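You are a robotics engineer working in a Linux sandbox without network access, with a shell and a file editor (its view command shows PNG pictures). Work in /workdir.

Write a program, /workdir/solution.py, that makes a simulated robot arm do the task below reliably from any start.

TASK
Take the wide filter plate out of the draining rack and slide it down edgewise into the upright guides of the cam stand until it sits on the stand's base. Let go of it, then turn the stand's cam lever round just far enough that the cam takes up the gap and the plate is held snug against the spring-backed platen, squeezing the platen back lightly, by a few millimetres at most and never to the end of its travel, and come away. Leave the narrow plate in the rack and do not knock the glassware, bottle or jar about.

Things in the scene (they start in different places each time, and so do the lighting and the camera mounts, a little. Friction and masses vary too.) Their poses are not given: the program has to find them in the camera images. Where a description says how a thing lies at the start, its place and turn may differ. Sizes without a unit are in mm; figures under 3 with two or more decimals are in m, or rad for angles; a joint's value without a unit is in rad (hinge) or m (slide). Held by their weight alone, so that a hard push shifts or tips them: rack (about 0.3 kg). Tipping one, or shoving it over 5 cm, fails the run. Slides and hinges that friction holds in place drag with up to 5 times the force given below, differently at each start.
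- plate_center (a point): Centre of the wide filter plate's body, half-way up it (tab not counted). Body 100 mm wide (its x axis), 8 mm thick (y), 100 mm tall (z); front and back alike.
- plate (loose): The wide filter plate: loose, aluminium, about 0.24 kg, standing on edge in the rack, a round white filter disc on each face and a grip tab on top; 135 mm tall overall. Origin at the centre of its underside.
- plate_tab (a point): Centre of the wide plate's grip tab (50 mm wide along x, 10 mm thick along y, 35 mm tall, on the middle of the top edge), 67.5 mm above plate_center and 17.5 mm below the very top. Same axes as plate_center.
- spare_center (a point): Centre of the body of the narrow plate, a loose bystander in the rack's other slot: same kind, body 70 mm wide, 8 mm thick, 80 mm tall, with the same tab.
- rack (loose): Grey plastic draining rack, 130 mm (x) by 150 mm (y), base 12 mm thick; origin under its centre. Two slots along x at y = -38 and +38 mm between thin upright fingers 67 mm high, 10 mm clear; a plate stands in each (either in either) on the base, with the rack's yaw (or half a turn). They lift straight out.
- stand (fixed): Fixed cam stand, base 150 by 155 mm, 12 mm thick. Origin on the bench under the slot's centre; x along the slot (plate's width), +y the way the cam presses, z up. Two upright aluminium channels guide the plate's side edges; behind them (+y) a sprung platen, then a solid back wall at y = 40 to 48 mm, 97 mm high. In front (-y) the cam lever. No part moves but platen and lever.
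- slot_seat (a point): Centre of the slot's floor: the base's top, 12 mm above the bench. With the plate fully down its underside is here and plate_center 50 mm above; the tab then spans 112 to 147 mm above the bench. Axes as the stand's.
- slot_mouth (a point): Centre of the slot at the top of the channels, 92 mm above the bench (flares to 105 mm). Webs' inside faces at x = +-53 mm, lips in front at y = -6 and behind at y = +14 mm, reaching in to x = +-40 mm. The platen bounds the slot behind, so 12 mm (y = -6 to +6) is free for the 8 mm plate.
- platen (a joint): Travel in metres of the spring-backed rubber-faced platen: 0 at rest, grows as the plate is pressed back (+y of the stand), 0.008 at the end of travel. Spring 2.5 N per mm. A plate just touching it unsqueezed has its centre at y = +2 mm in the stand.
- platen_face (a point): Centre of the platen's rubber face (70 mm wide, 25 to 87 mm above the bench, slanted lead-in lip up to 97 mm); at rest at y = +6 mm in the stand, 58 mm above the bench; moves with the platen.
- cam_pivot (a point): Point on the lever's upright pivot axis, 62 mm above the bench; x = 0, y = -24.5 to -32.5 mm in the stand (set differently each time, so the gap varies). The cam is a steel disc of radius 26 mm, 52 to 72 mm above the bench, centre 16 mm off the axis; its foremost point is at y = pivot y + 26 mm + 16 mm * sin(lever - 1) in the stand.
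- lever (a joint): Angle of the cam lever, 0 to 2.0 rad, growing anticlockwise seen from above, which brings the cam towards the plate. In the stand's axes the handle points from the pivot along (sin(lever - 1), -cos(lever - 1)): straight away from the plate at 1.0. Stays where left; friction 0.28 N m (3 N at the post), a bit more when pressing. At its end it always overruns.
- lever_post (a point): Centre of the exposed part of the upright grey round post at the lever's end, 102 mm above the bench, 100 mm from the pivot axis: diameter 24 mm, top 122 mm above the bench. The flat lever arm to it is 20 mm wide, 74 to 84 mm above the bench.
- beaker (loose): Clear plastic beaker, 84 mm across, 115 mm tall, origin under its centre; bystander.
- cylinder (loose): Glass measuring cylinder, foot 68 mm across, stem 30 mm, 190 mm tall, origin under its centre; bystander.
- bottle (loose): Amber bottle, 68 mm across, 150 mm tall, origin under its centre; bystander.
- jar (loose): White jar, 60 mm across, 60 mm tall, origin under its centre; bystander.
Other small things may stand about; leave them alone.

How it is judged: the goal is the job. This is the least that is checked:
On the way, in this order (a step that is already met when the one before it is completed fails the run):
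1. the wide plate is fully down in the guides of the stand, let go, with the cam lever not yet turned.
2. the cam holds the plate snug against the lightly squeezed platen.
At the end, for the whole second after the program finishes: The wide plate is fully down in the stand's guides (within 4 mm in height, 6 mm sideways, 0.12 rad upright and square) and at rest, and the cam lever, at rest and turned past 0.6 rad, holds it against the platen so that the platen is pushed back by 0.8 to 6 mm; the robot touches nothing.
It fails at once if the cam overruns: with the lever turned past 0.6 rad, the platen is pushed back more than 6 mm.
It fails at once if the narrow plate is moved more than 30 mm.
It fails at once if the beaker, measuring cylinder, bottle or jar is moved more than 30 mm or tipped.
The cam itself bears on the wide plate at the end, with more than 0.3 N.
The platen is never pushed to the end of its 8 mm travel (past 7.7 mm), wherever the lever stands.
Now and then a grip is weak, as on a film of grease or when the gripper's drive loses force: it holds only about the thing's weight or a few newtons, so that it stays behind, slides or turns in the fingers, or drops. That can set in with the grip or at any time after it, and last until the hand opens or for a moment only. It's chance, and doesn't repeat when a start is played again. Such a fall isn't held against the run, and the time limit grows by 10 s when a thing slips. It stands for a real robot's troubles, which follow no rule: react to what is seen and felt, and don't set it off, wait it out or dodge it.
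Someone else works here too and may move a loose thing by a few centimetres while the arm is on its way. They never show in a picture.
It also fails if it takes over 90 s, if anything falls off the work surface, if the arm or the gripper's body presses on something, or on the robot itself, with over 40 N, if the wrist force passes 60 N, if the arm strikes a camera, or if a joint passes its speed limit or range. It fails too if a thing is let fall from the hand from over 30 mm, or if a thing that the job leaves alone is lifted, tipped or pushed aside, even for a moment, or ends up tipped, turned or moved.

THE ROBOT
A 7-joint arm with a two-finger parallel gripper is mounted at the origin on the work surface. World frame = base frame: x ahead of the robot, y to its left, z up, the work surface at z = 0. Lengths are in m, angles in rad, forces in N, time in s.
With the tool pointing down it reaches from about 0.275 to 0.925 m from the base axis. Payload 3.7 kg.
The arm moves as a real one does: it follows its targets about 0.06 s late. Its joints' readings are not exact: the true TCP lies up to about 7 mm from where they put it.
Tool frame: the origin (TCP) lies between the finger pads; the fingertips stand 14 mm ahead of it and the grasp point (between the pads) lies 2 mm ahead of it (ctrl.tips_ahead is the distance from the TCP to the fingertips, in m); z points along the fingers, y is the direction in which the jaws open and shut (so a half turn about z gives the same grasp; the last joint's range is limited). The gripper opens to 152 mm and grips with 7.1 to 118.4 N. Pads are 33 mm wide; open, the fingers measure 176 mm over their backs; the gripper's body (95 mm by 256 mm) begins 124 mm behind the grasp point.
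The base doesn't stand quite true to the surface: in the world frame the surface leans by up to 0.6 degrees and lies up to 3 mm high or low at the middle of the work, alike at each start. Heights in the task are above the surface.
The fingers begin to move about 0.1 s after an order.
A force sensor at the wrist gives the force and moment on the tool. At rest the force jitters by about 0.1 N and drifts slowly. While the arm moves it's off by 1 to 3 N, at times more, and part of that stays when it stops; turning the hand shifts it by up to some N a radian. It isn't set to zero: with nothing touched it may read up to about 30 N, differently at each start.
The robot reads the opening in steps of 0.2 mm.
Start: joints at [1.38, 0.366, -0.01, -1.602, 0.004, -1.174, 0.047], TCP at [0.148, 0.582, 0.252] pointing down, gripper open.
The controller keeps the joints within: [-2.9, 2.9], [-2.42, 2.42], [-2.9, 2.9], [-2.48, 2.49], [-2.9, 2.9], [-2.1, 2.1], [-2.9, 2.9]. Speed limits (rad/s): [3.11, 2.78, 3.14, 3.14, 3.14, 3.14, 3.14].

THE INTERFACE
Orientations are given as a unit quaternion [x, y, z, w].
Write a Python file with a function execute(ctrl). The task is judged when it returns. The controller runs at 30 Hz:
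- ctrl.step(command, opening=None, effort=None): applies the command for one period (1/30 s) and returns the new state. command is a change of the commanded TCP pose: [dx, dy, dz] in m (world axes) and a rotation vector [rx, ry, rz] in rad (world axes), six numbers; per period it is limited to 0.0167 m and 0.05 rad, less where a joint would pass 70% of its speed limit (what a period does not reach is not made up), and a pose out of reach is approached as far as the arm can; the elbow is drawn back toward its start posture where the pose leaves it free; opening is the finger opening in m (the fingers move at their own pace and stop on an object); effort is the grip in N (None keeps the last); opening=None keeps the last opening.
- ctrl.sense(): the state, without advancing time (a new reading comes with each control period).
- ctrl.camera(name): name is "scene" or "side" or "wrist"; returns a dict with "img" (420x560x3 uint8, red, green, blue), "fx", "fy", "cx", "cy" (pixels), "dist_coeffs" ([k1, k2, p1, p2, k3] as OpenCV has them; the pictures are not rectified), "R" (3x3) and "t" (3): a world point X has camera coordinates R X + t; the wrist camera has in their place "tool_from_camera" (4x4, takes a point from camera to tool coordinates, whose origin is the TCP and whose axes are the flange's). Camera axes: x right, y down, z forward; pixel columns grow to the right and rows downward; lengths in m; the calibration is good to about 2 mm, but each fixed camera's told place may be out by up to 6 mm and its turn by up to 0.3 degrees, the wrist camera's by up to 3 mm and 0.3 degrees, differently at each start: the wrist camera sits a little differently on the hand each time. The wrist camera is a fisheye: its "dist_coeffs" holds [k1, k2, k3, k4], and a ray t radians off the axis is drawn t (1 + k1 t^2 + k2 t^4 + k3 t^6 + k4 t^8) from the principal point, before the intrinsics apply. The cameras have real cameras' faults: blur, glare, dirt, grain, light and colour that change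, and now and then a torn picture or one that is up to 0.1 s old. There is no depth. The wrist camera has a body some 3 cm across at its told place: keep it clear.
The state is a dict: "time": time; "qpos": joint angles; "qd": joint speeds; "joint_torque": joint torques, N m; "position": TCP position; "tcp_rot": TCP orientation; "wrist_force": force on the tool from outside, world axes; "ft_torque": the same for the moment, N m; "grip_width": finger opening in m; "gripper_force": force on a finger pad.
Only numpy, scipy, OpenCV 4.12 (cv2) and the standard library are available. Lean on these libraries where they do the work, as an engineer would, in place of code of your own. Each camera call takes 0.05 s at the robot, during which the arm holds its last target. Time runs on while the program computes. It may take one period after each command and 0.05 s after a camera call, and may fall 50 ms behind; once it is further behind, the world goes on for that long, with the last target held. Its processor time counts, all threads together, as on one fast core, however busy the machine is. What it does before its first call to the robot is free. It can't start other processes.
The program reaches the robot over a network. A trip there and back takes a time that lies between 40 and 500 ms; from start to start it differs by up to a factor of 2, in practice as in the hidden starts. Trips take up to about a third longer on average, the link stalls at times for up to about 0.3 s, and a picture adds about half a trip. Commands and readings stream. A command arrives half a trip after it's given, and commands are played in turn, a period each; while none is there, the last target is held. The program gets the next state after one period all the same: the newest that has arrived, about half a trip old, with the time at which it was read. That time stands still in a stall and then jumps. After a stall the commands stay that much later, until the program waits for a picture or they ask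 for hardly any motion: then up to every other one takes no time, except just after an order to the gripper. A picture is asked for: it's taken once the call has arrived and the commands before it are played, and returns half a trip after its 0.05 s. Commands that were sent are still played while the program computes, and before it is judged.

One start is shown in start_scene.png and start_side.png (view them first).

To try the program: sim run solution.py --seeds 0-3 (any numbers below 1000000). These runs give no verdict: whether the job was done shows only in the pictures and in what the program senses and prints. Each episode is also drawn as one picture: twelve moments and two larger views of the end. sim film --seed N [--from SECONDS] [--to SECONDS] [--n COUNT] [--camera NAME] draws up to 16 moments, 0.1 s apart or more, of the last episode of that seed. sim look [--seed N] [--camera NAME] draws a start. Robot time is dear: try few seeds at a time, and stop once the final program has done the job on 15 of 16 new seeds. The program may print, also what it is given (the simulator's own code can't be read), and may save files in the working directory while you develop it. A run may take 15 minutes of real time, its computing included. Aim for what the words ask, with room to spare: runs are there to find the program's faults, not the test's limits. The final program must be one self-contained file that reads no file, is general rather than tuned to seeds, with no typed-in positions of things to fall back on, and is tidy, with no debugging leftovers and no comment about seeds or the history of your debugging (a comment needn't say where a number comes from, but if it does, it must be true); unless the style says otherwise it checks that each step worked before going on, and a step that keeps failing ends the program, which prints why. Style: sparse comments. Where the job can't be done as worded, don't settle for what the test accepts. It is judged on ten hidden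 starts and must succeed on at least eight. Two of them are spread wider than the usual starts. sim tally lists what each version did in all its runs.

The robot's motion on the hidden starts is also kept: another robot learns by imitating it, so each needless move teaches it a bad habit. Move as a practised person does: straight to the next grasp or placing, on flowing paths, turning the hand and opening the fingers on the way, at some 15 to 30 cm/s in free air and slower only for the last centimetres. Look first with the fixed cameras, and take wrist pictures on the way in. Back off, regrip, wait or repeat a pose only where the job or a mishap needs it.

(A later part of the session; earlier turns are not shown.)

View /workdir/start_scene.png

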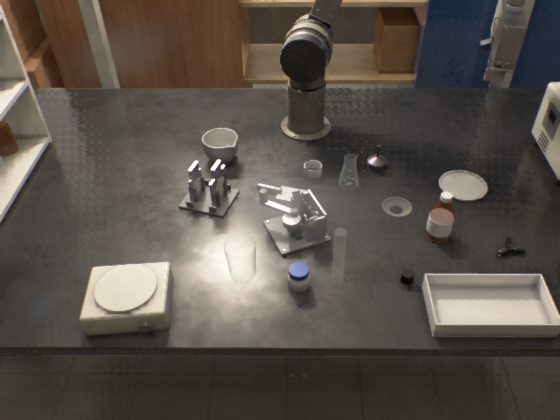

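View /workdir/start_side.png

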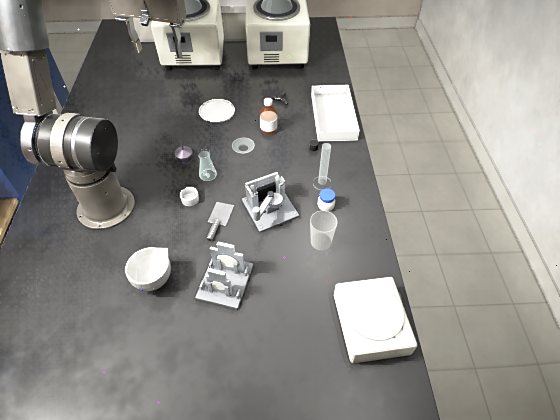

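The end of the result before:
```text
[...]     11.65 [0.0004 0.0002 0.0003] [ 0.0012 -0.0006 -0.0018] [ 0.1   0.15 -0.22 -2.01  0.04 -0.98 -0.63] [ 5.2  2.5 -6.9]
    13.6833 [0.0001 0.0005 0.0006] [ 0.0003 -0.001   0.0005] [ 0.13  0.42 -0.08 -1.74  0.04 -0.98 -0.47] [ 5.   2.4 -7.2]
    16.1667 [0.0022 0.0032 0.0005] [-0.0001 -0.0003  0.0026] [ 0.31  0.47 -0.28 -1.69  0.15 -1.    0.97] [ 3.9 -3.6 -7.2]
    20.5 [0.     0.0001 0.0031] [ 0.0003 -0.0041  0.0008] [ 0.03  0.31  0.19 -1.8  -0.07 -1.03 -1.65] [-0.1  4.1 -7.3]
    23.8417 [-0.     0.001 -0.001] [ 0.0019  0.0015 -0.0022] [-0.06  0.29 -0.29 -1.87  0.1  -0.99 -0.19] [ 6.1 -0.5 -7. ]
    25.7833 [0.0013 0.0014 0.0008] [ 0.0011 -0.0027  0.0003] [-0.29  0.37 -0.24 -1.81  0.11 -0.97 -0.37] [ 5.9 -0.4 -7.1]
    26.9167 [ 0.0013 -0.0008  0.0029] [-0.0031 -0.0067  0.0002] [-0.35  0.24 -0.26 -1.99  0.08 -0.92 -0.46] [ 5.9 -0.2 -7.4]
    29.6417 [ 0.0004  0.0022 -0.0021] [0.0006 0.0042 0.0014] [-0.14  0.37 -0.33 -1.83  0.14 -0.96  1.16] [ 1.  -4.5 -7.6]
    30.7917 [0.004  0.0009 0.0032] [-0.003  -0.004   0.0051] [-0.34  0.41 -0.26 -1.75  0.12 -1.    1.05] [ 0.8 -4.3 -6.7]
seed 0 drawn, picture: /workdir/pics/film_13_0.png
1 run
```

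```bash
cd /workdir; python3 -c "
import pickle,numpy as np,cv2
out,log=pickle.load(open('data/survey0.pkl','rb'))
a=[c['wrist']['img'][:320,:,::-1] for c,s in out[1:13]]
cv2.imwrite('pics/z.png',np.vstack([np.hstack(a[i:i+3]) for i in range(0,12,3)]))
"
```

View /workdir/pics/z.png

View /workdir/pics/film_13_0.png

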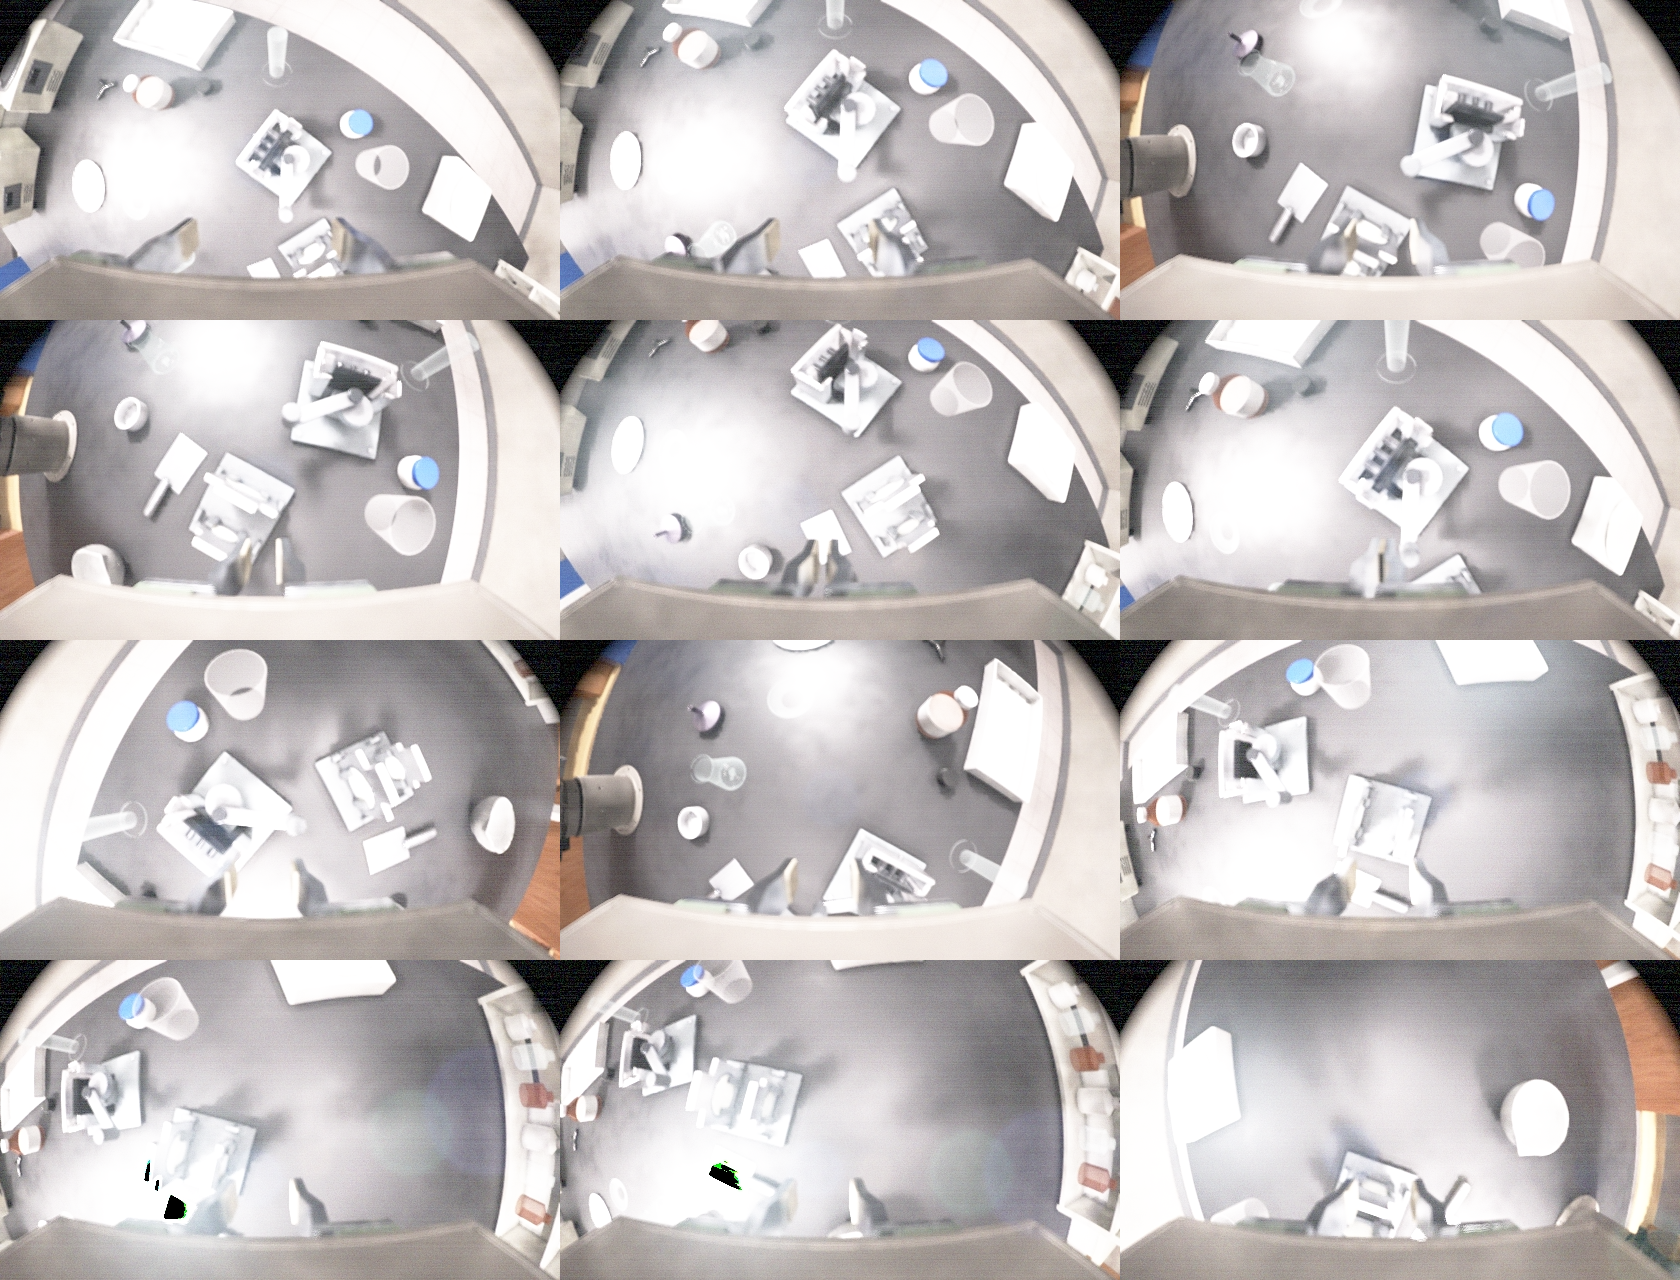

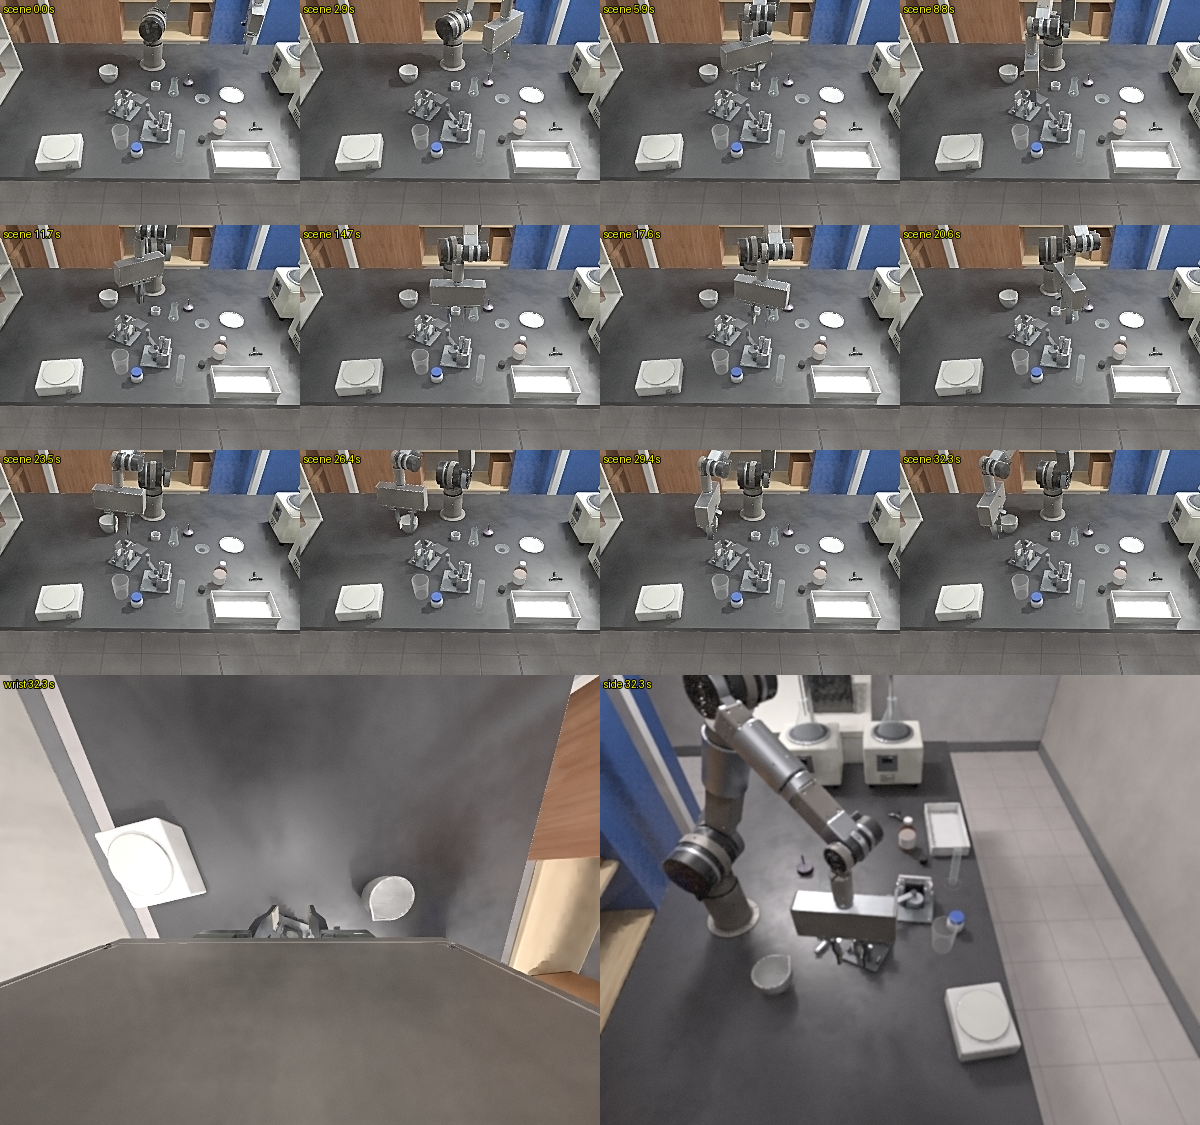

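```bash
cd /workdir; python3 -c "
import pickle,numpy as np,cv2
out,log=pickle.load(open('data/survey0.pkl','rb'))
def cr(i,x,y):
    a=out[i][0]['wrist']['img'][max(y-75,0):max(y-75,0)+150,x-75:x+75,::-1]
    a=(255*(a/255.)**2.5).astype('uint8')
    return cv2.resize(a,None,fx=4,fy=4,interpolation=cv2.INTER_CUBIC)
a=[cr(2,282,112),cr(3,345,130),cr(6,285,170),cr(7,225,175),cr(4,245,190),cr(7,375,140)]
cv2.imwrite('pics/z.png',np.vstack([np.hstack(a[i:i+3]) for i in range(0,6,3)]))
np.set_printoptions(precision=4,suppress=True,linewidth=150)
for s in log[75:175:2]: print(round(s['time'],3),s['position'],s['wrist_force'].round(1),s['grip_width'])
"
```

View /workdir/pics/z.png

```text
3.4 [0.4869 0.1268 0.2919] [ 4.1  1.9 -6.4] 0.152564
3.458 [0.4964 0.1142 0.293 ] [ 5.   2.9 -6.9] 0.152564
3.533 [0.508  0.0986 0.2943] [ 6.   3.  -8.8] 0.152564
3.6 [0.5178 0.0849 0.2956] [ 4.2  3.  -8.6] 0.152564
3.658 [0.5259 0.0732 0.2966] [ 4.3  2.2 -8.1] 0.152564
3.725 [0.5345 0.0599 0.2979] [ 4.   2.2 -6.9] 0.152564
3.8 [0.5433 0.0467 0.2992] [ 5.8  1.3 -6.4] 0.152564
3.842 [0.5478 0.0404 0.2997] [ 6.   2.3 -6.7] 0.152564
3.925 [0.556  0.0294 0.3007] [ 4.9  2.4 -7.6] 0.152564
3.992 [0.5617 0.0219 0.3014] [ 5.3  2.8 -6.8] 0.152564
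4.058 [0.5666 0.016  0.302 ] [ 5.1  1.1 -6.1] 0.152564
4.133 [0.572  0.0124 0.3022] [ 5.6  0.1 -7. ] 0.152564
4.2 [0.5759 0.0109 0.3018] [ 6.1  1.5 -6.6] 0.152564
4.233 [0.5773 0.0105 0.3015] [ 5.8  1.4 -6.9] 0.152564
4.325 [0.5795 0.0111 0.3006] [ 5.2  1.9 -7.5] 0.152564
4.783 [0.5818 0.0116 0.2988] [ 4.9  2.2 -7.3] 0.152564
4.842 [0.5818 0.0115 0.2991] [ 5.2  2.4 -7. ] 0.152564
4.917 [0.5818 0.0114 0.3   ] [ 5.2  2.6 -7.2] 0.152564
4.983 [0.5816 0.0106 0.3008] [ 7.9  2.6 -4.8] 0.152564
5.042 [0.5781 0.0091 0.298 ] [ 6.7  2.9 -4.5] 0.151704
5.117 [0.5697 0.0047 0.2869] [ 5.7  3.1 -5.8] 0.14018
5.183 [ 0.5584 -0.0002  0.274 ] [ 4.5  0.1 -6.8] 0.126248
5.25 [ 0.5482 -0.0051  0.26  ] [ 6.7  0.6 -4.9] 0.111456
5.308 [ 0.5371 -0.0104  0.2455] [ 5.7  1.6 -9. ] 0.103372
5.375 [ 0.5241 -0.0175  0.23  ] [ 3.6  2.3 -8.7] 0.100792
5.45 [ 0.5129 -0.0241  0.2169] [ 2.4  1.2 -9.3] 0.100104
5.508 [ 0.5083 -0.0272  0.2118] [ 2.4  1.2 -9.3] 0.100104
6.567 [ 0.5102 -0.0298  0.2108] [ 5.2  2.3 -7.3] 0.099932
6.633 [ 0.5102 -0.0298  0.2108] [ 5.1  2.5 -7.2] 0.099932
6.683 [ 0.5102 -0.0298  0.2108] [ 5.3  2.4 -7.3] 0.099932
6.725 [ 0.5102 -0.0298  0.2108] [ 5.3  1.9 -6.8] 0.099932
6.842 [ 0.5104 -0.0297  0.21  ] [ 5.1  2.6 -7. ] 0.09735200000000001
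6.892 [ 0.5108 -0.0302  0.2096] [ 4.9  2.8 -6.3] 0.089268
6.967 [ 0.5121 -0.0321  0.2089] [ 4.7  2.9 -7.1] 0.073616
7.033 [ 0.5138 -0.0348  0.2082] [ 5.3  2.3 -6.8] 0.063468
7.092 [ 0.5157 -0.0377  0.2076] [ 4.1  3.7 -6.5] 0.06106
7.175 [ 0.5187 -0.0426  0.2067] [ 3.8  4.  -6.6] 0.060200000000000004
7.242 [ 0.5212 -0.0471  0.2055] [ 4.2  4.1 -7.5] 0.060028000000000005
7.292 [ 0.523  -0.0506  0.2038] [ 3.2  3.5 -7.2] 0.060028000000000005
7.375 [ 0.5259 -0.0568  0.2001] [ 4.3  4.1 -7.1] 0.060028000000000005
7.442 [ 0.5281 -0.0619  0.1967] [ 2.7  5.5 -7.5] 0.060028000000000005
7.508 [ 0.5302 -0.067   0.1933] [ 2.7  4.5 -7.6] 0.060028000000000005
7.55 [ 0.5315 -0.0702  0.1912] [ 3.9  4.5 -7.5] 0.060028000000000005
7.642 [ 0.534  -0.077   0.1865] [ 2.1  3.8 -7.5] 0.060028000000000005
7.692 [ 0.5352 -0.0804  0.184 ] [ 1.4  4.7 -6.7] 0.060028000000000005
7.742 [ 0.5364 -0.0837  0.1817] [ 1.7  4.8 -7. ] 0.060028000000000005
7.833 [ 0.5389 -0.0891  0.1782] [ 1.9  4.9 -7.3] 0.060028000000000005
7.883 [ 0.5406 -0.0918  0.1767] [ 1.7  4.9 -6.3] 0.060028000000000005
7.958 [ 0.5425 -0.095   0.1749] [ 1.2  4.5 -7.4] 0.060028000000000005
8.033 [ 0.5439 -0.0974  0.1735] [ 1.2  3.8 -7.6] 0.060028000000000005
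```

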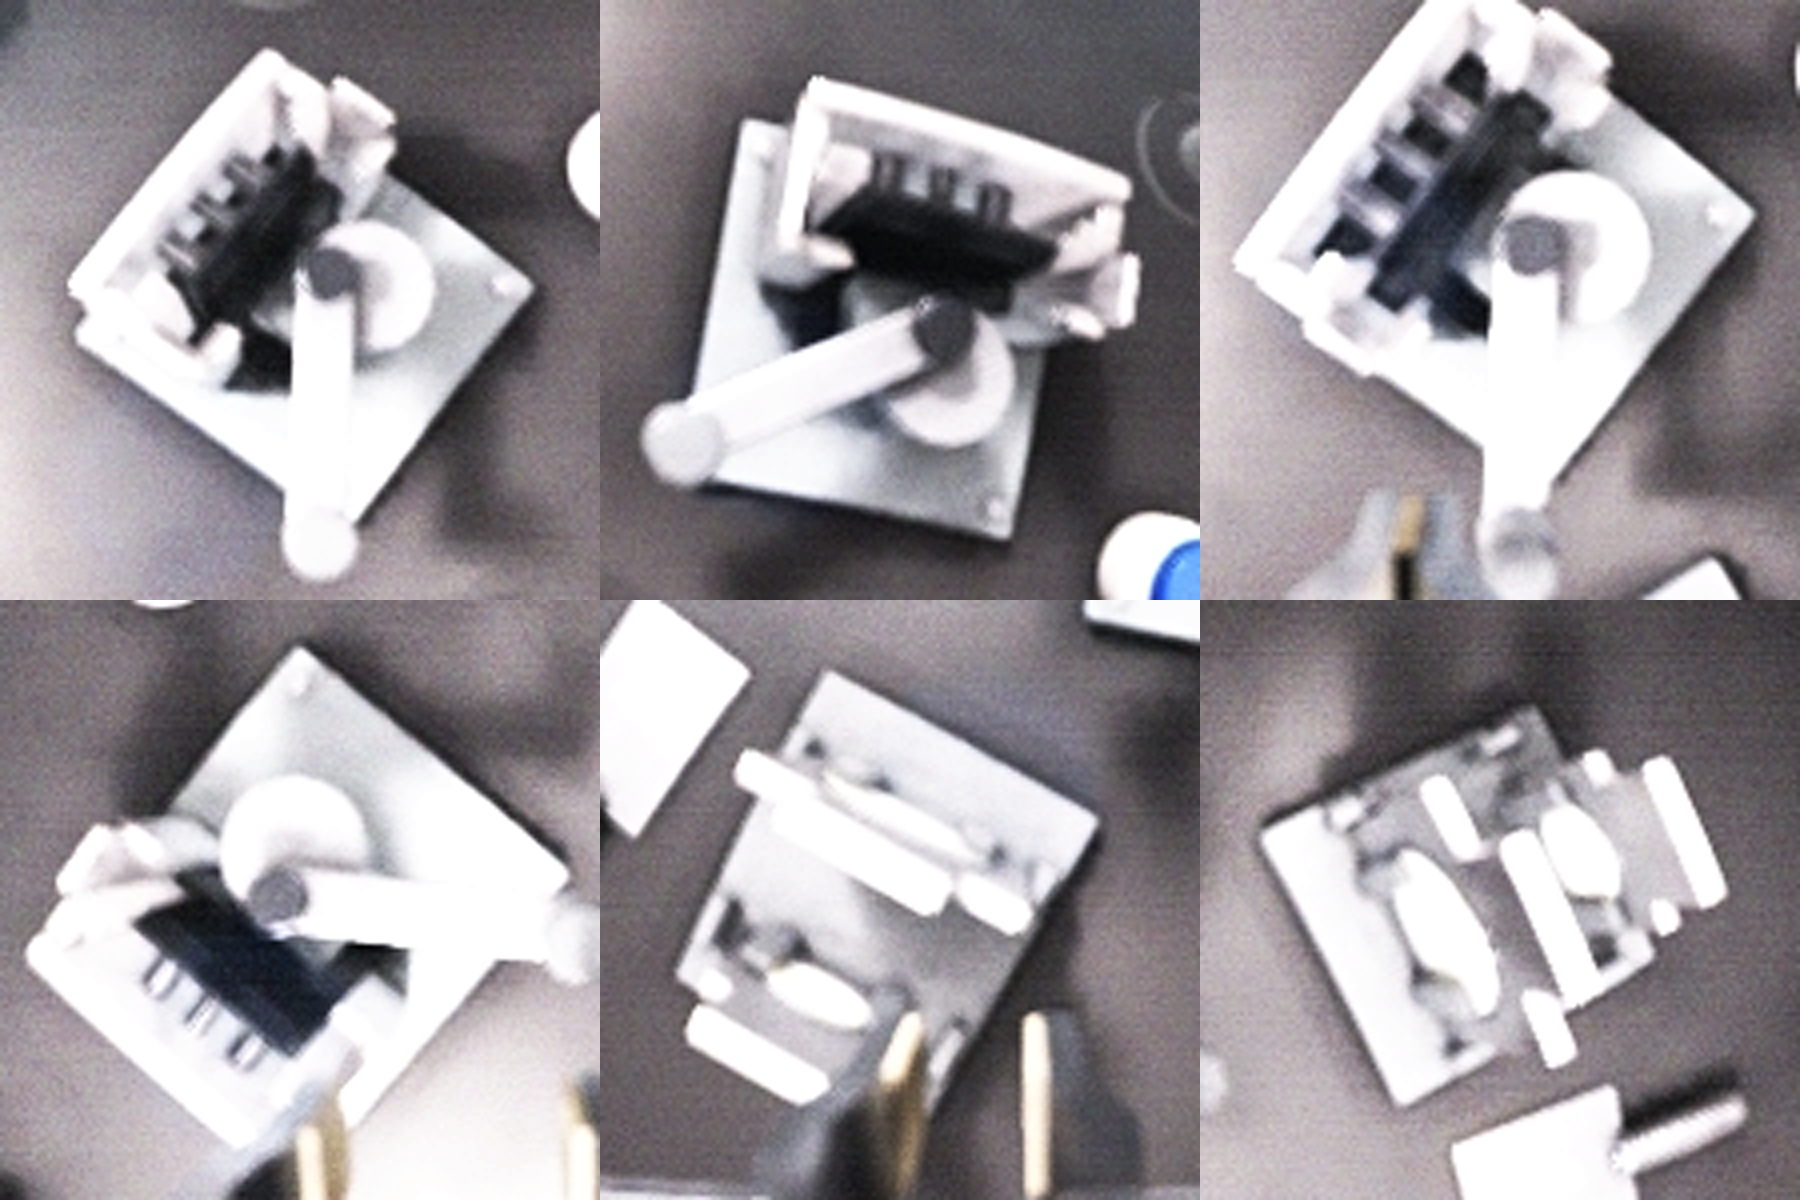

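```bash
cd /workdir; sim film --seed 0 --from 8.5 --to 8.6 --n 1 --camera wrist;sim film --seed 0 --from 13.6 --to 13.7 --n 1 --camera wrist; sim film --seed 0 --from 9.6 --to 9.7 --n 1 --camera wrist;sim film --seed 0 --from 16.1 --to 16.2 --n 1 --camera wrist; python3 -c "
import cv2,glob
for f in sorted(glob.glob('pics/film*')):print(f,cv2.imread(f).shape)"
```

```text
picture: /workdir/pics/part_0_0.png
picture: /workdir/pics/part_1_0.png
picture: /workdir/pics/part_2_0.png
picture: /workdir/pics/part_3_0.png
pics/film_13_0.png (1125, 1200, 3)
```

```bash
cd /workdir; python3 -c "
import cv2,numpy as np
a=[cv2.imread(f'pics/part_{i}_0.png') for i in range(4)];print(a[0].shape)
a=[x[:450,:600] for x in a]
cv2.imwrite('pics/z.png',cv2.resize(np.vstack([np.hstack(a[:2]),np.hstack(a[2:])]),None,fx=1.6,fy=1.6,interpolation=cv2.INTER_CUBIC))"
```

View /workdir/pics/z.png

```text
(450, 1200, 3)
```

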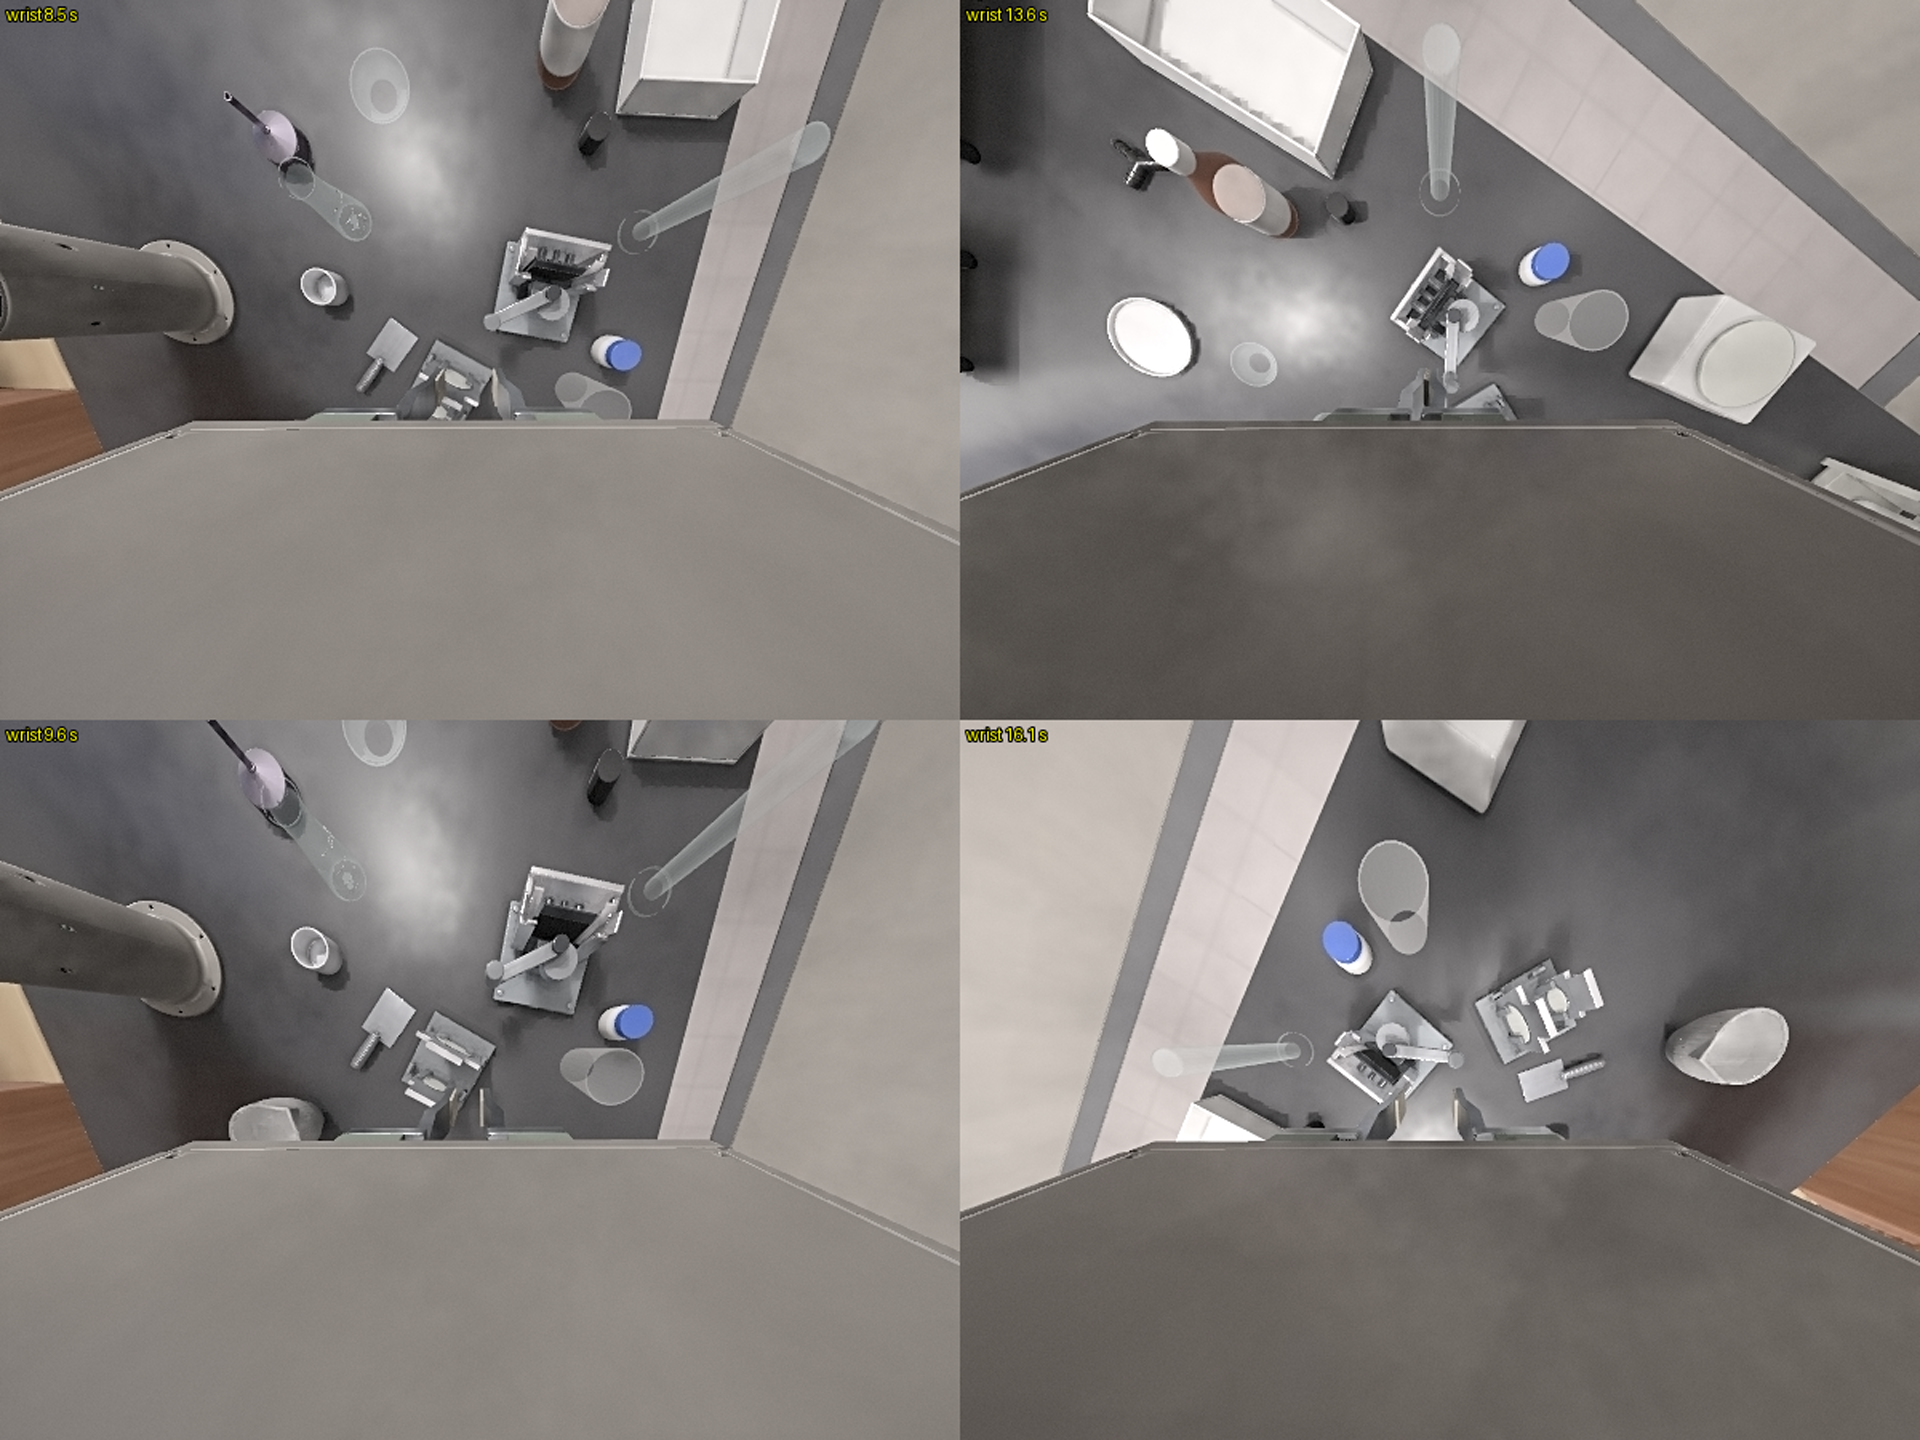

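```bash
cd /workdir; cat > vis.py <<'E'
import cv2
import numpy as np
from numpy.lib.stride_tricks import sliding_window_view
from scipy.ndimage import maximum_filter
from scipy.spatial import ConvexHull
from scipy.spatial.transform import Rotation

cv2.setNumThreads(1)
MM = 1e-3


def pose(x=0.0, y=0.0, z=0.0, yaw=0.0, roll=0.0, pitch=0.0):
    c, s = np.cos(yaw), np.sin(yaw)
    T = np.array([[c, -s, 0, x], [s, c, 0, y], [0, 0, 1, z], [0, 0, 0, 1.0]])
    if roll or pitch:
        T[:3, :3] = T[:3, :3] @ cv2.Rodrigues(np.array([roll, pitch, 0.0]))[0]
    return T


def apply(T, points):
    return np.asarray(points) @ T[:3, :3].T + T[:3, 3]


def box(x0, x1, y0, y1, z0, z1, lean=(0, 0)):
    return np.array([(x + k * lean[0], y + k * lean[1], z)
                     for x in (x0, x1) for y in (y0, y1) for k, z in enumerate((z0, z1))]) * MM


def disc(x, y, radius, z0, z1):
    turn = np.linspace(0, 2 * np.pi, 20, endpoint=False)
    radius = radius * 1.008
    return np.array([(x + radius * np.cos(a), y + radius * np.sin(a), z) for a in turn for z in (z0, z1)]) * MM


def mirrored(*solids):
    return [s * (side, 1, 1) for s in solids for side in (1, -1)]


class Shape:
    """A rigid union of convex solids, with sample points along its edges."""

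    def __init__(self, solids, spacing=4 * MM, blind=()):
        hulls = [ConvexHull(s) for s in (*solids, *blind)]
        planes = [np.unique(h.equations.round(7) + 0.0, axis=0) for h in hulls]
        self.planes = np.vstack(planes)
        self.first = np.cumsum([0] + [len(p) for p in planes[:-1]])
        rows = []
        edge = 0
        for k, hull in enumerate(hulls[:len(solids)]):
            for i, near in enumerate(hull.neighbors):
                for j in near[near > i]:
                    n1, n2 = hull.equations[[i, j], :3]
                    if n1 @ n2 > 0.999:
                        continue
                    a, b = hull.points[np.intersect1d(hull.simplices[i], hull.simplices[j])]
                    length = np.linalg.norm(b - a)
                    count = max(1, round(length / spacing))
                    edge += 1
                    rows += [np.r_[a + (b - a) * (m + 0.5) / count, (b - a) / length, n1, n2, edge, k] for m in range(count)]
        rows = np.array(rows)
        p, n1, n2 = rows[:, :3], rows[:, 6:9], rows[:, 9:12]
        filled = sum(self.contains(p + 0.3 * MM * (a * n1 + b * n2)).astype(int) for a, b in ((1, -1), (-1, 1), (1, 1)))
        sharp = (n1 * n2).sum(1) < 0.9
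        keep = (filled == 0) | (filled == 2) | ~sharp
        self.points, self.tangents, self.n1, self.n2 = np.split(rows[keep, :12], 4, axis=1)
        self.sharp, self.edge = sharp[keep], rows[keep, 12]
        self.solid = rows[keep, 13].astype(int)

    def contains(self, points):
        depth = points @ self.planes[:, :3].T + self.planes[:, 3]
        return (np.maximum.reduceat(depth, self.first, axis=1) < 0).any(1)

    def hides(self, points, eye):
        planes = self.planes.astype(np.float32)
        start = planes[:, :3] @ points.T.astype(np.float32) + planes[:, 3:] + np.float32(0.2 * MM)
        rate = (planes[:, :3] @ eye + planes[:, 3]).astype(np.float32)[:, None] - start
        cross = -start / np.where(rate == 0, np.float32(1e-9), rate)
        enter = np.maximum.reduceat(np.where(rate < 0, cross, 0), self.first)
        leave = np.minimum.reduceat(np.where(rate >= 0, cross, 1), self.first)
        return (enter < leave).any(0)

    def facing(self, eye):
        ray = eye - self.points
        a, b = (self.n1 * ray).sum(1) > 0, (self.n2 * ray).sum(1) > 0
        return np.flatnonzero(np.where(self.sharp, a | b, a ^ b))


def visible(parts, eye, screens=()):
    """For each (shape, pose), the indices of the edge samples in sight of the eye."""
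    blockers = [(shape, np.linalg.inv(T)) for shape, T in (*parts, *screens)]
    index = [shape.facing(apply(inverse, eye)) for shape, inverse in blockers[:len(parts)]]
    points = np.vstack([apply(T, shape.points[i]) for (shape, T), i in zip(parts, index)])
    hidden = np.any([shape.hides(apply(inverse, points), apply(inverse, eye)) for shape, inverse in blockers], axis=0)
    return [i[~h] for i, h in zip(index, np.split(hidden, np.cumsum([len(i) for i in index])))]


def gather(parts, index):
    points = np.vstack([apply(T, shape.points[i]) for (shape, T), i in zip(parts, index)])
    tangents = np.vstack([shape.tangents[i] @ T[:3, :3].T for (shape, T), i in zip(parts, index)])
    return points, tangents


class View:
    """One calibrated picture."""

    def __init__(self, shot, tool=None):
        self.K = np.array([[shot["fx"], 0, shot["cx"]], [0, shot["fy"], shot["cy"]], [0, 0, 1]])
        self.dist = np.asarray(shot["dist_coeffs"], float)
        self.tool = tool
        if tool is None:
            self.T = np.vstack([np.c_[shot["R"], shot["t"]], [0, 0, 0, 1]])
        else:
            self.T = np.linalg.inv(tool @ shot["tool_from_camera"])
        self.eye = np.linalg.inv(self.T)[:3, 3]
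        self.img = shot["img"]
        self.gray = cv2.GaussianBlur(shot["img"].astype(np.float32).mean(2), (0, 0), 0.6)

    def project(self, points):
        lens = cv2 if self.tool is None else cv2.fisheye
        local = apply(self.T, points).reshape(-1, 1, 3)
        return lens.projectPoints(local, np.zeros(3), np.zeros(3), self.K, self.dist)[0].reshape(-1, 2)

    def plan_view(self, corner, step, size, z):
        """The picture laid onto the level plane at height z."""
        H = self.T[:3] @ np.array([[step, 0, corner[0]], [0, step, corner[1]], [0, 0, z], [0, 0, 1]])
        lens = cv2 if self.tool is None else cv2.fisheye
        u, v = lens.initUndistortRectifyMap(self.K, self.dist, np.linalg.inv(H), np.eye(3), tuple(size), cv2.CV_32FC1)
        return cv2.remap(self.gray, u, v, cv2.INTER_LINEAR, borderMode=cv2.BORDER_REPLICATE)


def edge_directions(image):
    """Edge strength and doubled direction, evened out for contrast."""
    gx, gy = cv2.Sobel(image, -1, 1, 0), cv2.Sobel(image, -1, 0, 1)
    energy = gx * gx + gy * gy
    scale = energy + 0.2 * cv2.blur(energy, (11, 11)) + 4 * np.median(energy[::3, ::3]) + 30
    return cv2.GaussianBlur(np.dstack([(gx * gx - gy * gy) / scale, 2 * gx * gy / scale]), (0, 0), 0.8)


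class Search:
    """Scores every place and yaw of a standing object against a picture's level edges."""
    BINS = 12
    MARGIN = 0.13

    def __init__(self, view, centre, half, step):
        self.view, self.centre, self.step = view, np.asarray(centre), step
        self.half = np.round(np.asarray(half) / step).astype(int)
        self.pad = round(self.MARGIN / step)
        self.corner = self.centre - (self.half + self.pad) * step
        self.size = 2 * (self.half + self.pad) + 1
        self.levels = {}

    def level(self, z):
        if z not in self.levels:
            field = edge_directions(self.view.plan_view(self.corner, self.step / 2, 2 * self.size, z * MM))[::2, ::2]
            turn = np.arange(self.BINS) * 2 * np.pi / self.BINS
            maps = np.tensordot(np.c_[np.cos(turn), np.sin(turn)].astype(np.float32) * 50, field, (1, 2))
            self.levels[z] = sliding_window_view(maps.astype(np.int16), tuple(2 * self.half[::-1] + 1), axis=(1, 2))
        return self.levels[z]

    def scores(self, parts_at, yaws, count=160):
        out = []
        for yaw in yaws:
            parts = parts_at(*self.centre, yaw)
            points, tangents = gather(parts, visible(parts, self.view.eye))
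            chosen = np.flatnonzero((np.abs(tangents[:, 2]) < 0.01) & (points[:, 2] > 5 * MM))
            chosen = chosen[np.linspace(0, len(chosen) - 1, min(count, len(chosen))).astype(int)]
            cells = np.round((points[chosen, :2] - self.centre) / self.step).astype(int) + self.pad
            bins = np.round((np.arctan2(tangents[chosen, 1], tangents[chosen, 0]) / np.pi + 0.5) * self.BINS).astype(int) % self.BINS
            heights = np.round(points[chosen, 2] / (5 * MM)).astype(int) * 5
            total = np.zeros(2 * self.half[::-1] + 1, np.int16)
            for z, b, (i, j) in zip(heights.tolist(), bins.tolist(), cells.clip(0, 2 * self.pad).tolist()):
                total += self.level(z)[b, j, i]
            out.append(total / np.float32(50 * len(chosen)))
        return np.array(out)

    def peaks(self, scores, yaws, count):
        scores = scores.copy()
        found = []
        for _ in range(count):
            k, j, i = np.unravel_index(scores.argmax(), scores.shape)
            found.append((*(self.centre + ((i, j) - self.half) * self.step), yaws[k], scores[k, j, i]))
            near = np.cos(yaws - yaws[k]) > np.cos(0.3)
            scores[near, max(j - 3, 0):j + 4, max(i - 3, 0):i + 4] = -1
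        return found
E
cat > geo.py <<'E'
from vis import *
def mk(sp=4*MM):
    G={}
    G['stand']=Shape([box(-75,75,-100,55,0,12),box(-60,60,40,48,12,97),
      *mirrored(box(53,59,-12,20,12,92),box(40,53,-12,-6,12,92),box(40,53,14,20,12,92))],sp)
    G['platen']=Shape([box(-35,35,6,14,25,87),box(-35,35,6,10,87,97,(0,7))],sp)
    G['lever']=Shape([disc(16,0,26,52,72),box(-10,10,-100,0,74,84),disc(0,-100,12,84,122),disc(0,0,10,72,90)],sp)
    G['rack']=Shape([box(-65,65,-75,75,0,12)],sp)
    G['wide']=Shape([box(-50,50,-4,4,0,100),box(-25,25,-5,5,100,135)],sp)
    G['narrow']=Shape([box(-35,35,-4,4,0,80),box(-25,25,-5,5,80,115)],sp)
    return G
G=mk();GC=mk(9*MM)
def stand_parts(x,y,yaw,py=-.0285,lever=.1,G=G):
    T=pose(x,y,0,yaw)
    return [(G['stand'],T),(G['platen'],T),(G['lever'],T@pose(0,py,0,lever-1))]
def rack_parts(x,y,yaw,G=G):
    T=pose(x,y,0,yaw)
    return [(G['rack'],T),(G['wide'],T@pose(0,-.038,.012)),(G['narrow'],T@pose(0,.038,.012))]
def draw(view,parts,zoom=4,half=60,screens=(),gamma=1,dots=True,centre=None):
    P,_=gather(parts,visible(parts,view.eye,screens));uv=view.project(P)
    c=((uv.max(0)+uv.min(0))/2).round().astype(int) if centre is None else centre
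    M=np.array([[zoom,0,-zoom*(c[0]-half)],[0,zoom,-zoom*(c[1]-half)]],float)
    im=cv2.warpAffine((255*(view.img[...,::-1]/255.)**gamma).astype('uint8'),M,(2*half*zoom,)*2,flags=cv2.INTER_CUBIC)
    if dots:
      for q in uv@M[:,:2].T+M[:,2]: cv2.circle(im,tuple((q*16).astype(int).tolist()),14,(0,0,255),-1,cv2.LINE_AA,4)
    return im
def tile(a,n,f='pics/z.png'):
    a=list(a)
    while len(a)%n:a.append(a[0]*0)
    cv2.imwrite(f,np.vstack([np.hstack(a[i:i+n]) for i in range(0,len(a),n)]))
def toolpose(s):
    T=np.eye(4);T[:3,:3]=Rotation.from_quat(s['tcp_rot']).as_matrix();T[:3,3]=s['position'];return T
def find(V):
    S=[Search(v,(.55,0),(.3,.5),.006) for v in V]
    yaws=np.arange(48)*2*np.pi/48
    res=[]
    for fn in(stand_parts,rack_parts):
        sc=sum(maximum_filter(s.scores(lambda *a:fn(*a,G=GC),yaws),(1,2,2)) for s in S)
        res.append(S[0].peaks(sc,yaws,3))
    return res
E
cat > t1.py <<'E'
from geo import *
import pickle,glob,time
np.set_printoptions(precision=3,suppress=True,linewidth=150)
ims=[]
for f in sorted(glob.glob('data/s_*')):
    d=pickle.load(open(f,'rb'));V=[View(d[n]) for n in('scene','side')]
    t=time.process_time();a,b=find(V);print(f,round(time.process_time()-t,2),np.array(a[0]),np.array(a)[1:,3],np.array(b[0]),np.array(b)[1:,3])
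    for v in V: ims+= [draw(v,stand_parts(*a[0][:3]),2,55),draw(v,rack_parts(*b[0][:3]),2,55)]
tile(ims,8)
E
OMP_NUM_THREADS=1 python3 t1.py
```

View /workdir/pics/z.png

```text
data/s_06462.pkl 0.54 [0.49  0.27  0.    0.616] [0.304 0.301] [ 0.484 -0.252  2.749  0.659] [0.497 0.46 ]
data/s_07390.pkl 0.43 [0.712 0.036 0.    0.686] [0.332 0.328] [ 0.478 -0.258  3.272  0.795] [0.626 0.446]
data/s_16074.pkl 0.46 [0.592 0.192 0.262 0.761] [0.366 0.338] [ 0.484 -0.354  5.89   0.724] [0.474 0.473]
data/s_33405.pkl 0.44 [0.67  0.018 0.    0.556] [0.358 0.357] [ 0.514 -0.372  5.89   0.739] [0.572 0.48 ]
data/s_44575.pkl 0.66 [0.586 0.144 0.    0.599] [0.336 0.322] [ 0.508 -0.258  6.152  0.837] [0.622 0.529]
data/s_57951.pkl 0.66 [0.532 0.138 0.393 0.662] [0.368 0.368] [ 0.586 -0.234  2.88   0.833] [0.534 0.48 ]
data/s_58790.pkl 0.66 [0.682 0.144 0.    0.717] [0.378 0.373] [ 0.442 -0.288  6.021  0.874] [0.599 0.518]
data/s_87095.pkl 0.63 [0.556 0.18  6.152 0.714] [0.372 0.348] [ 0.652 -0.234  0.     0.791] [0.696 0.563]
data/s_93866.pkl 0.68 [0.514 0.024 0.    0.682] [0.414 0.38 ] [ 0.556 -0.312  2.88   0.903] [0.629 0.513]
data/s_94717.pkl 0.66 [0.478 0.186 0.262 0.584] [0.361 0.315] [ 0.526 -0.27   0.262  0.919] [0.718 0.536]
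data/s_a.pkl 0.67 [0.67  0.048 6.152 0.665] [0.432 0.339] [ 0.49  -0.156  2.618  0.641] [0.533 0.508]
data/s_b.pkl 0.66 [0.658 0.09  0.393 0.752] [0.368 0.348] [ 0.61  -0.33   0.     0.797] [0.647 0.477]
```

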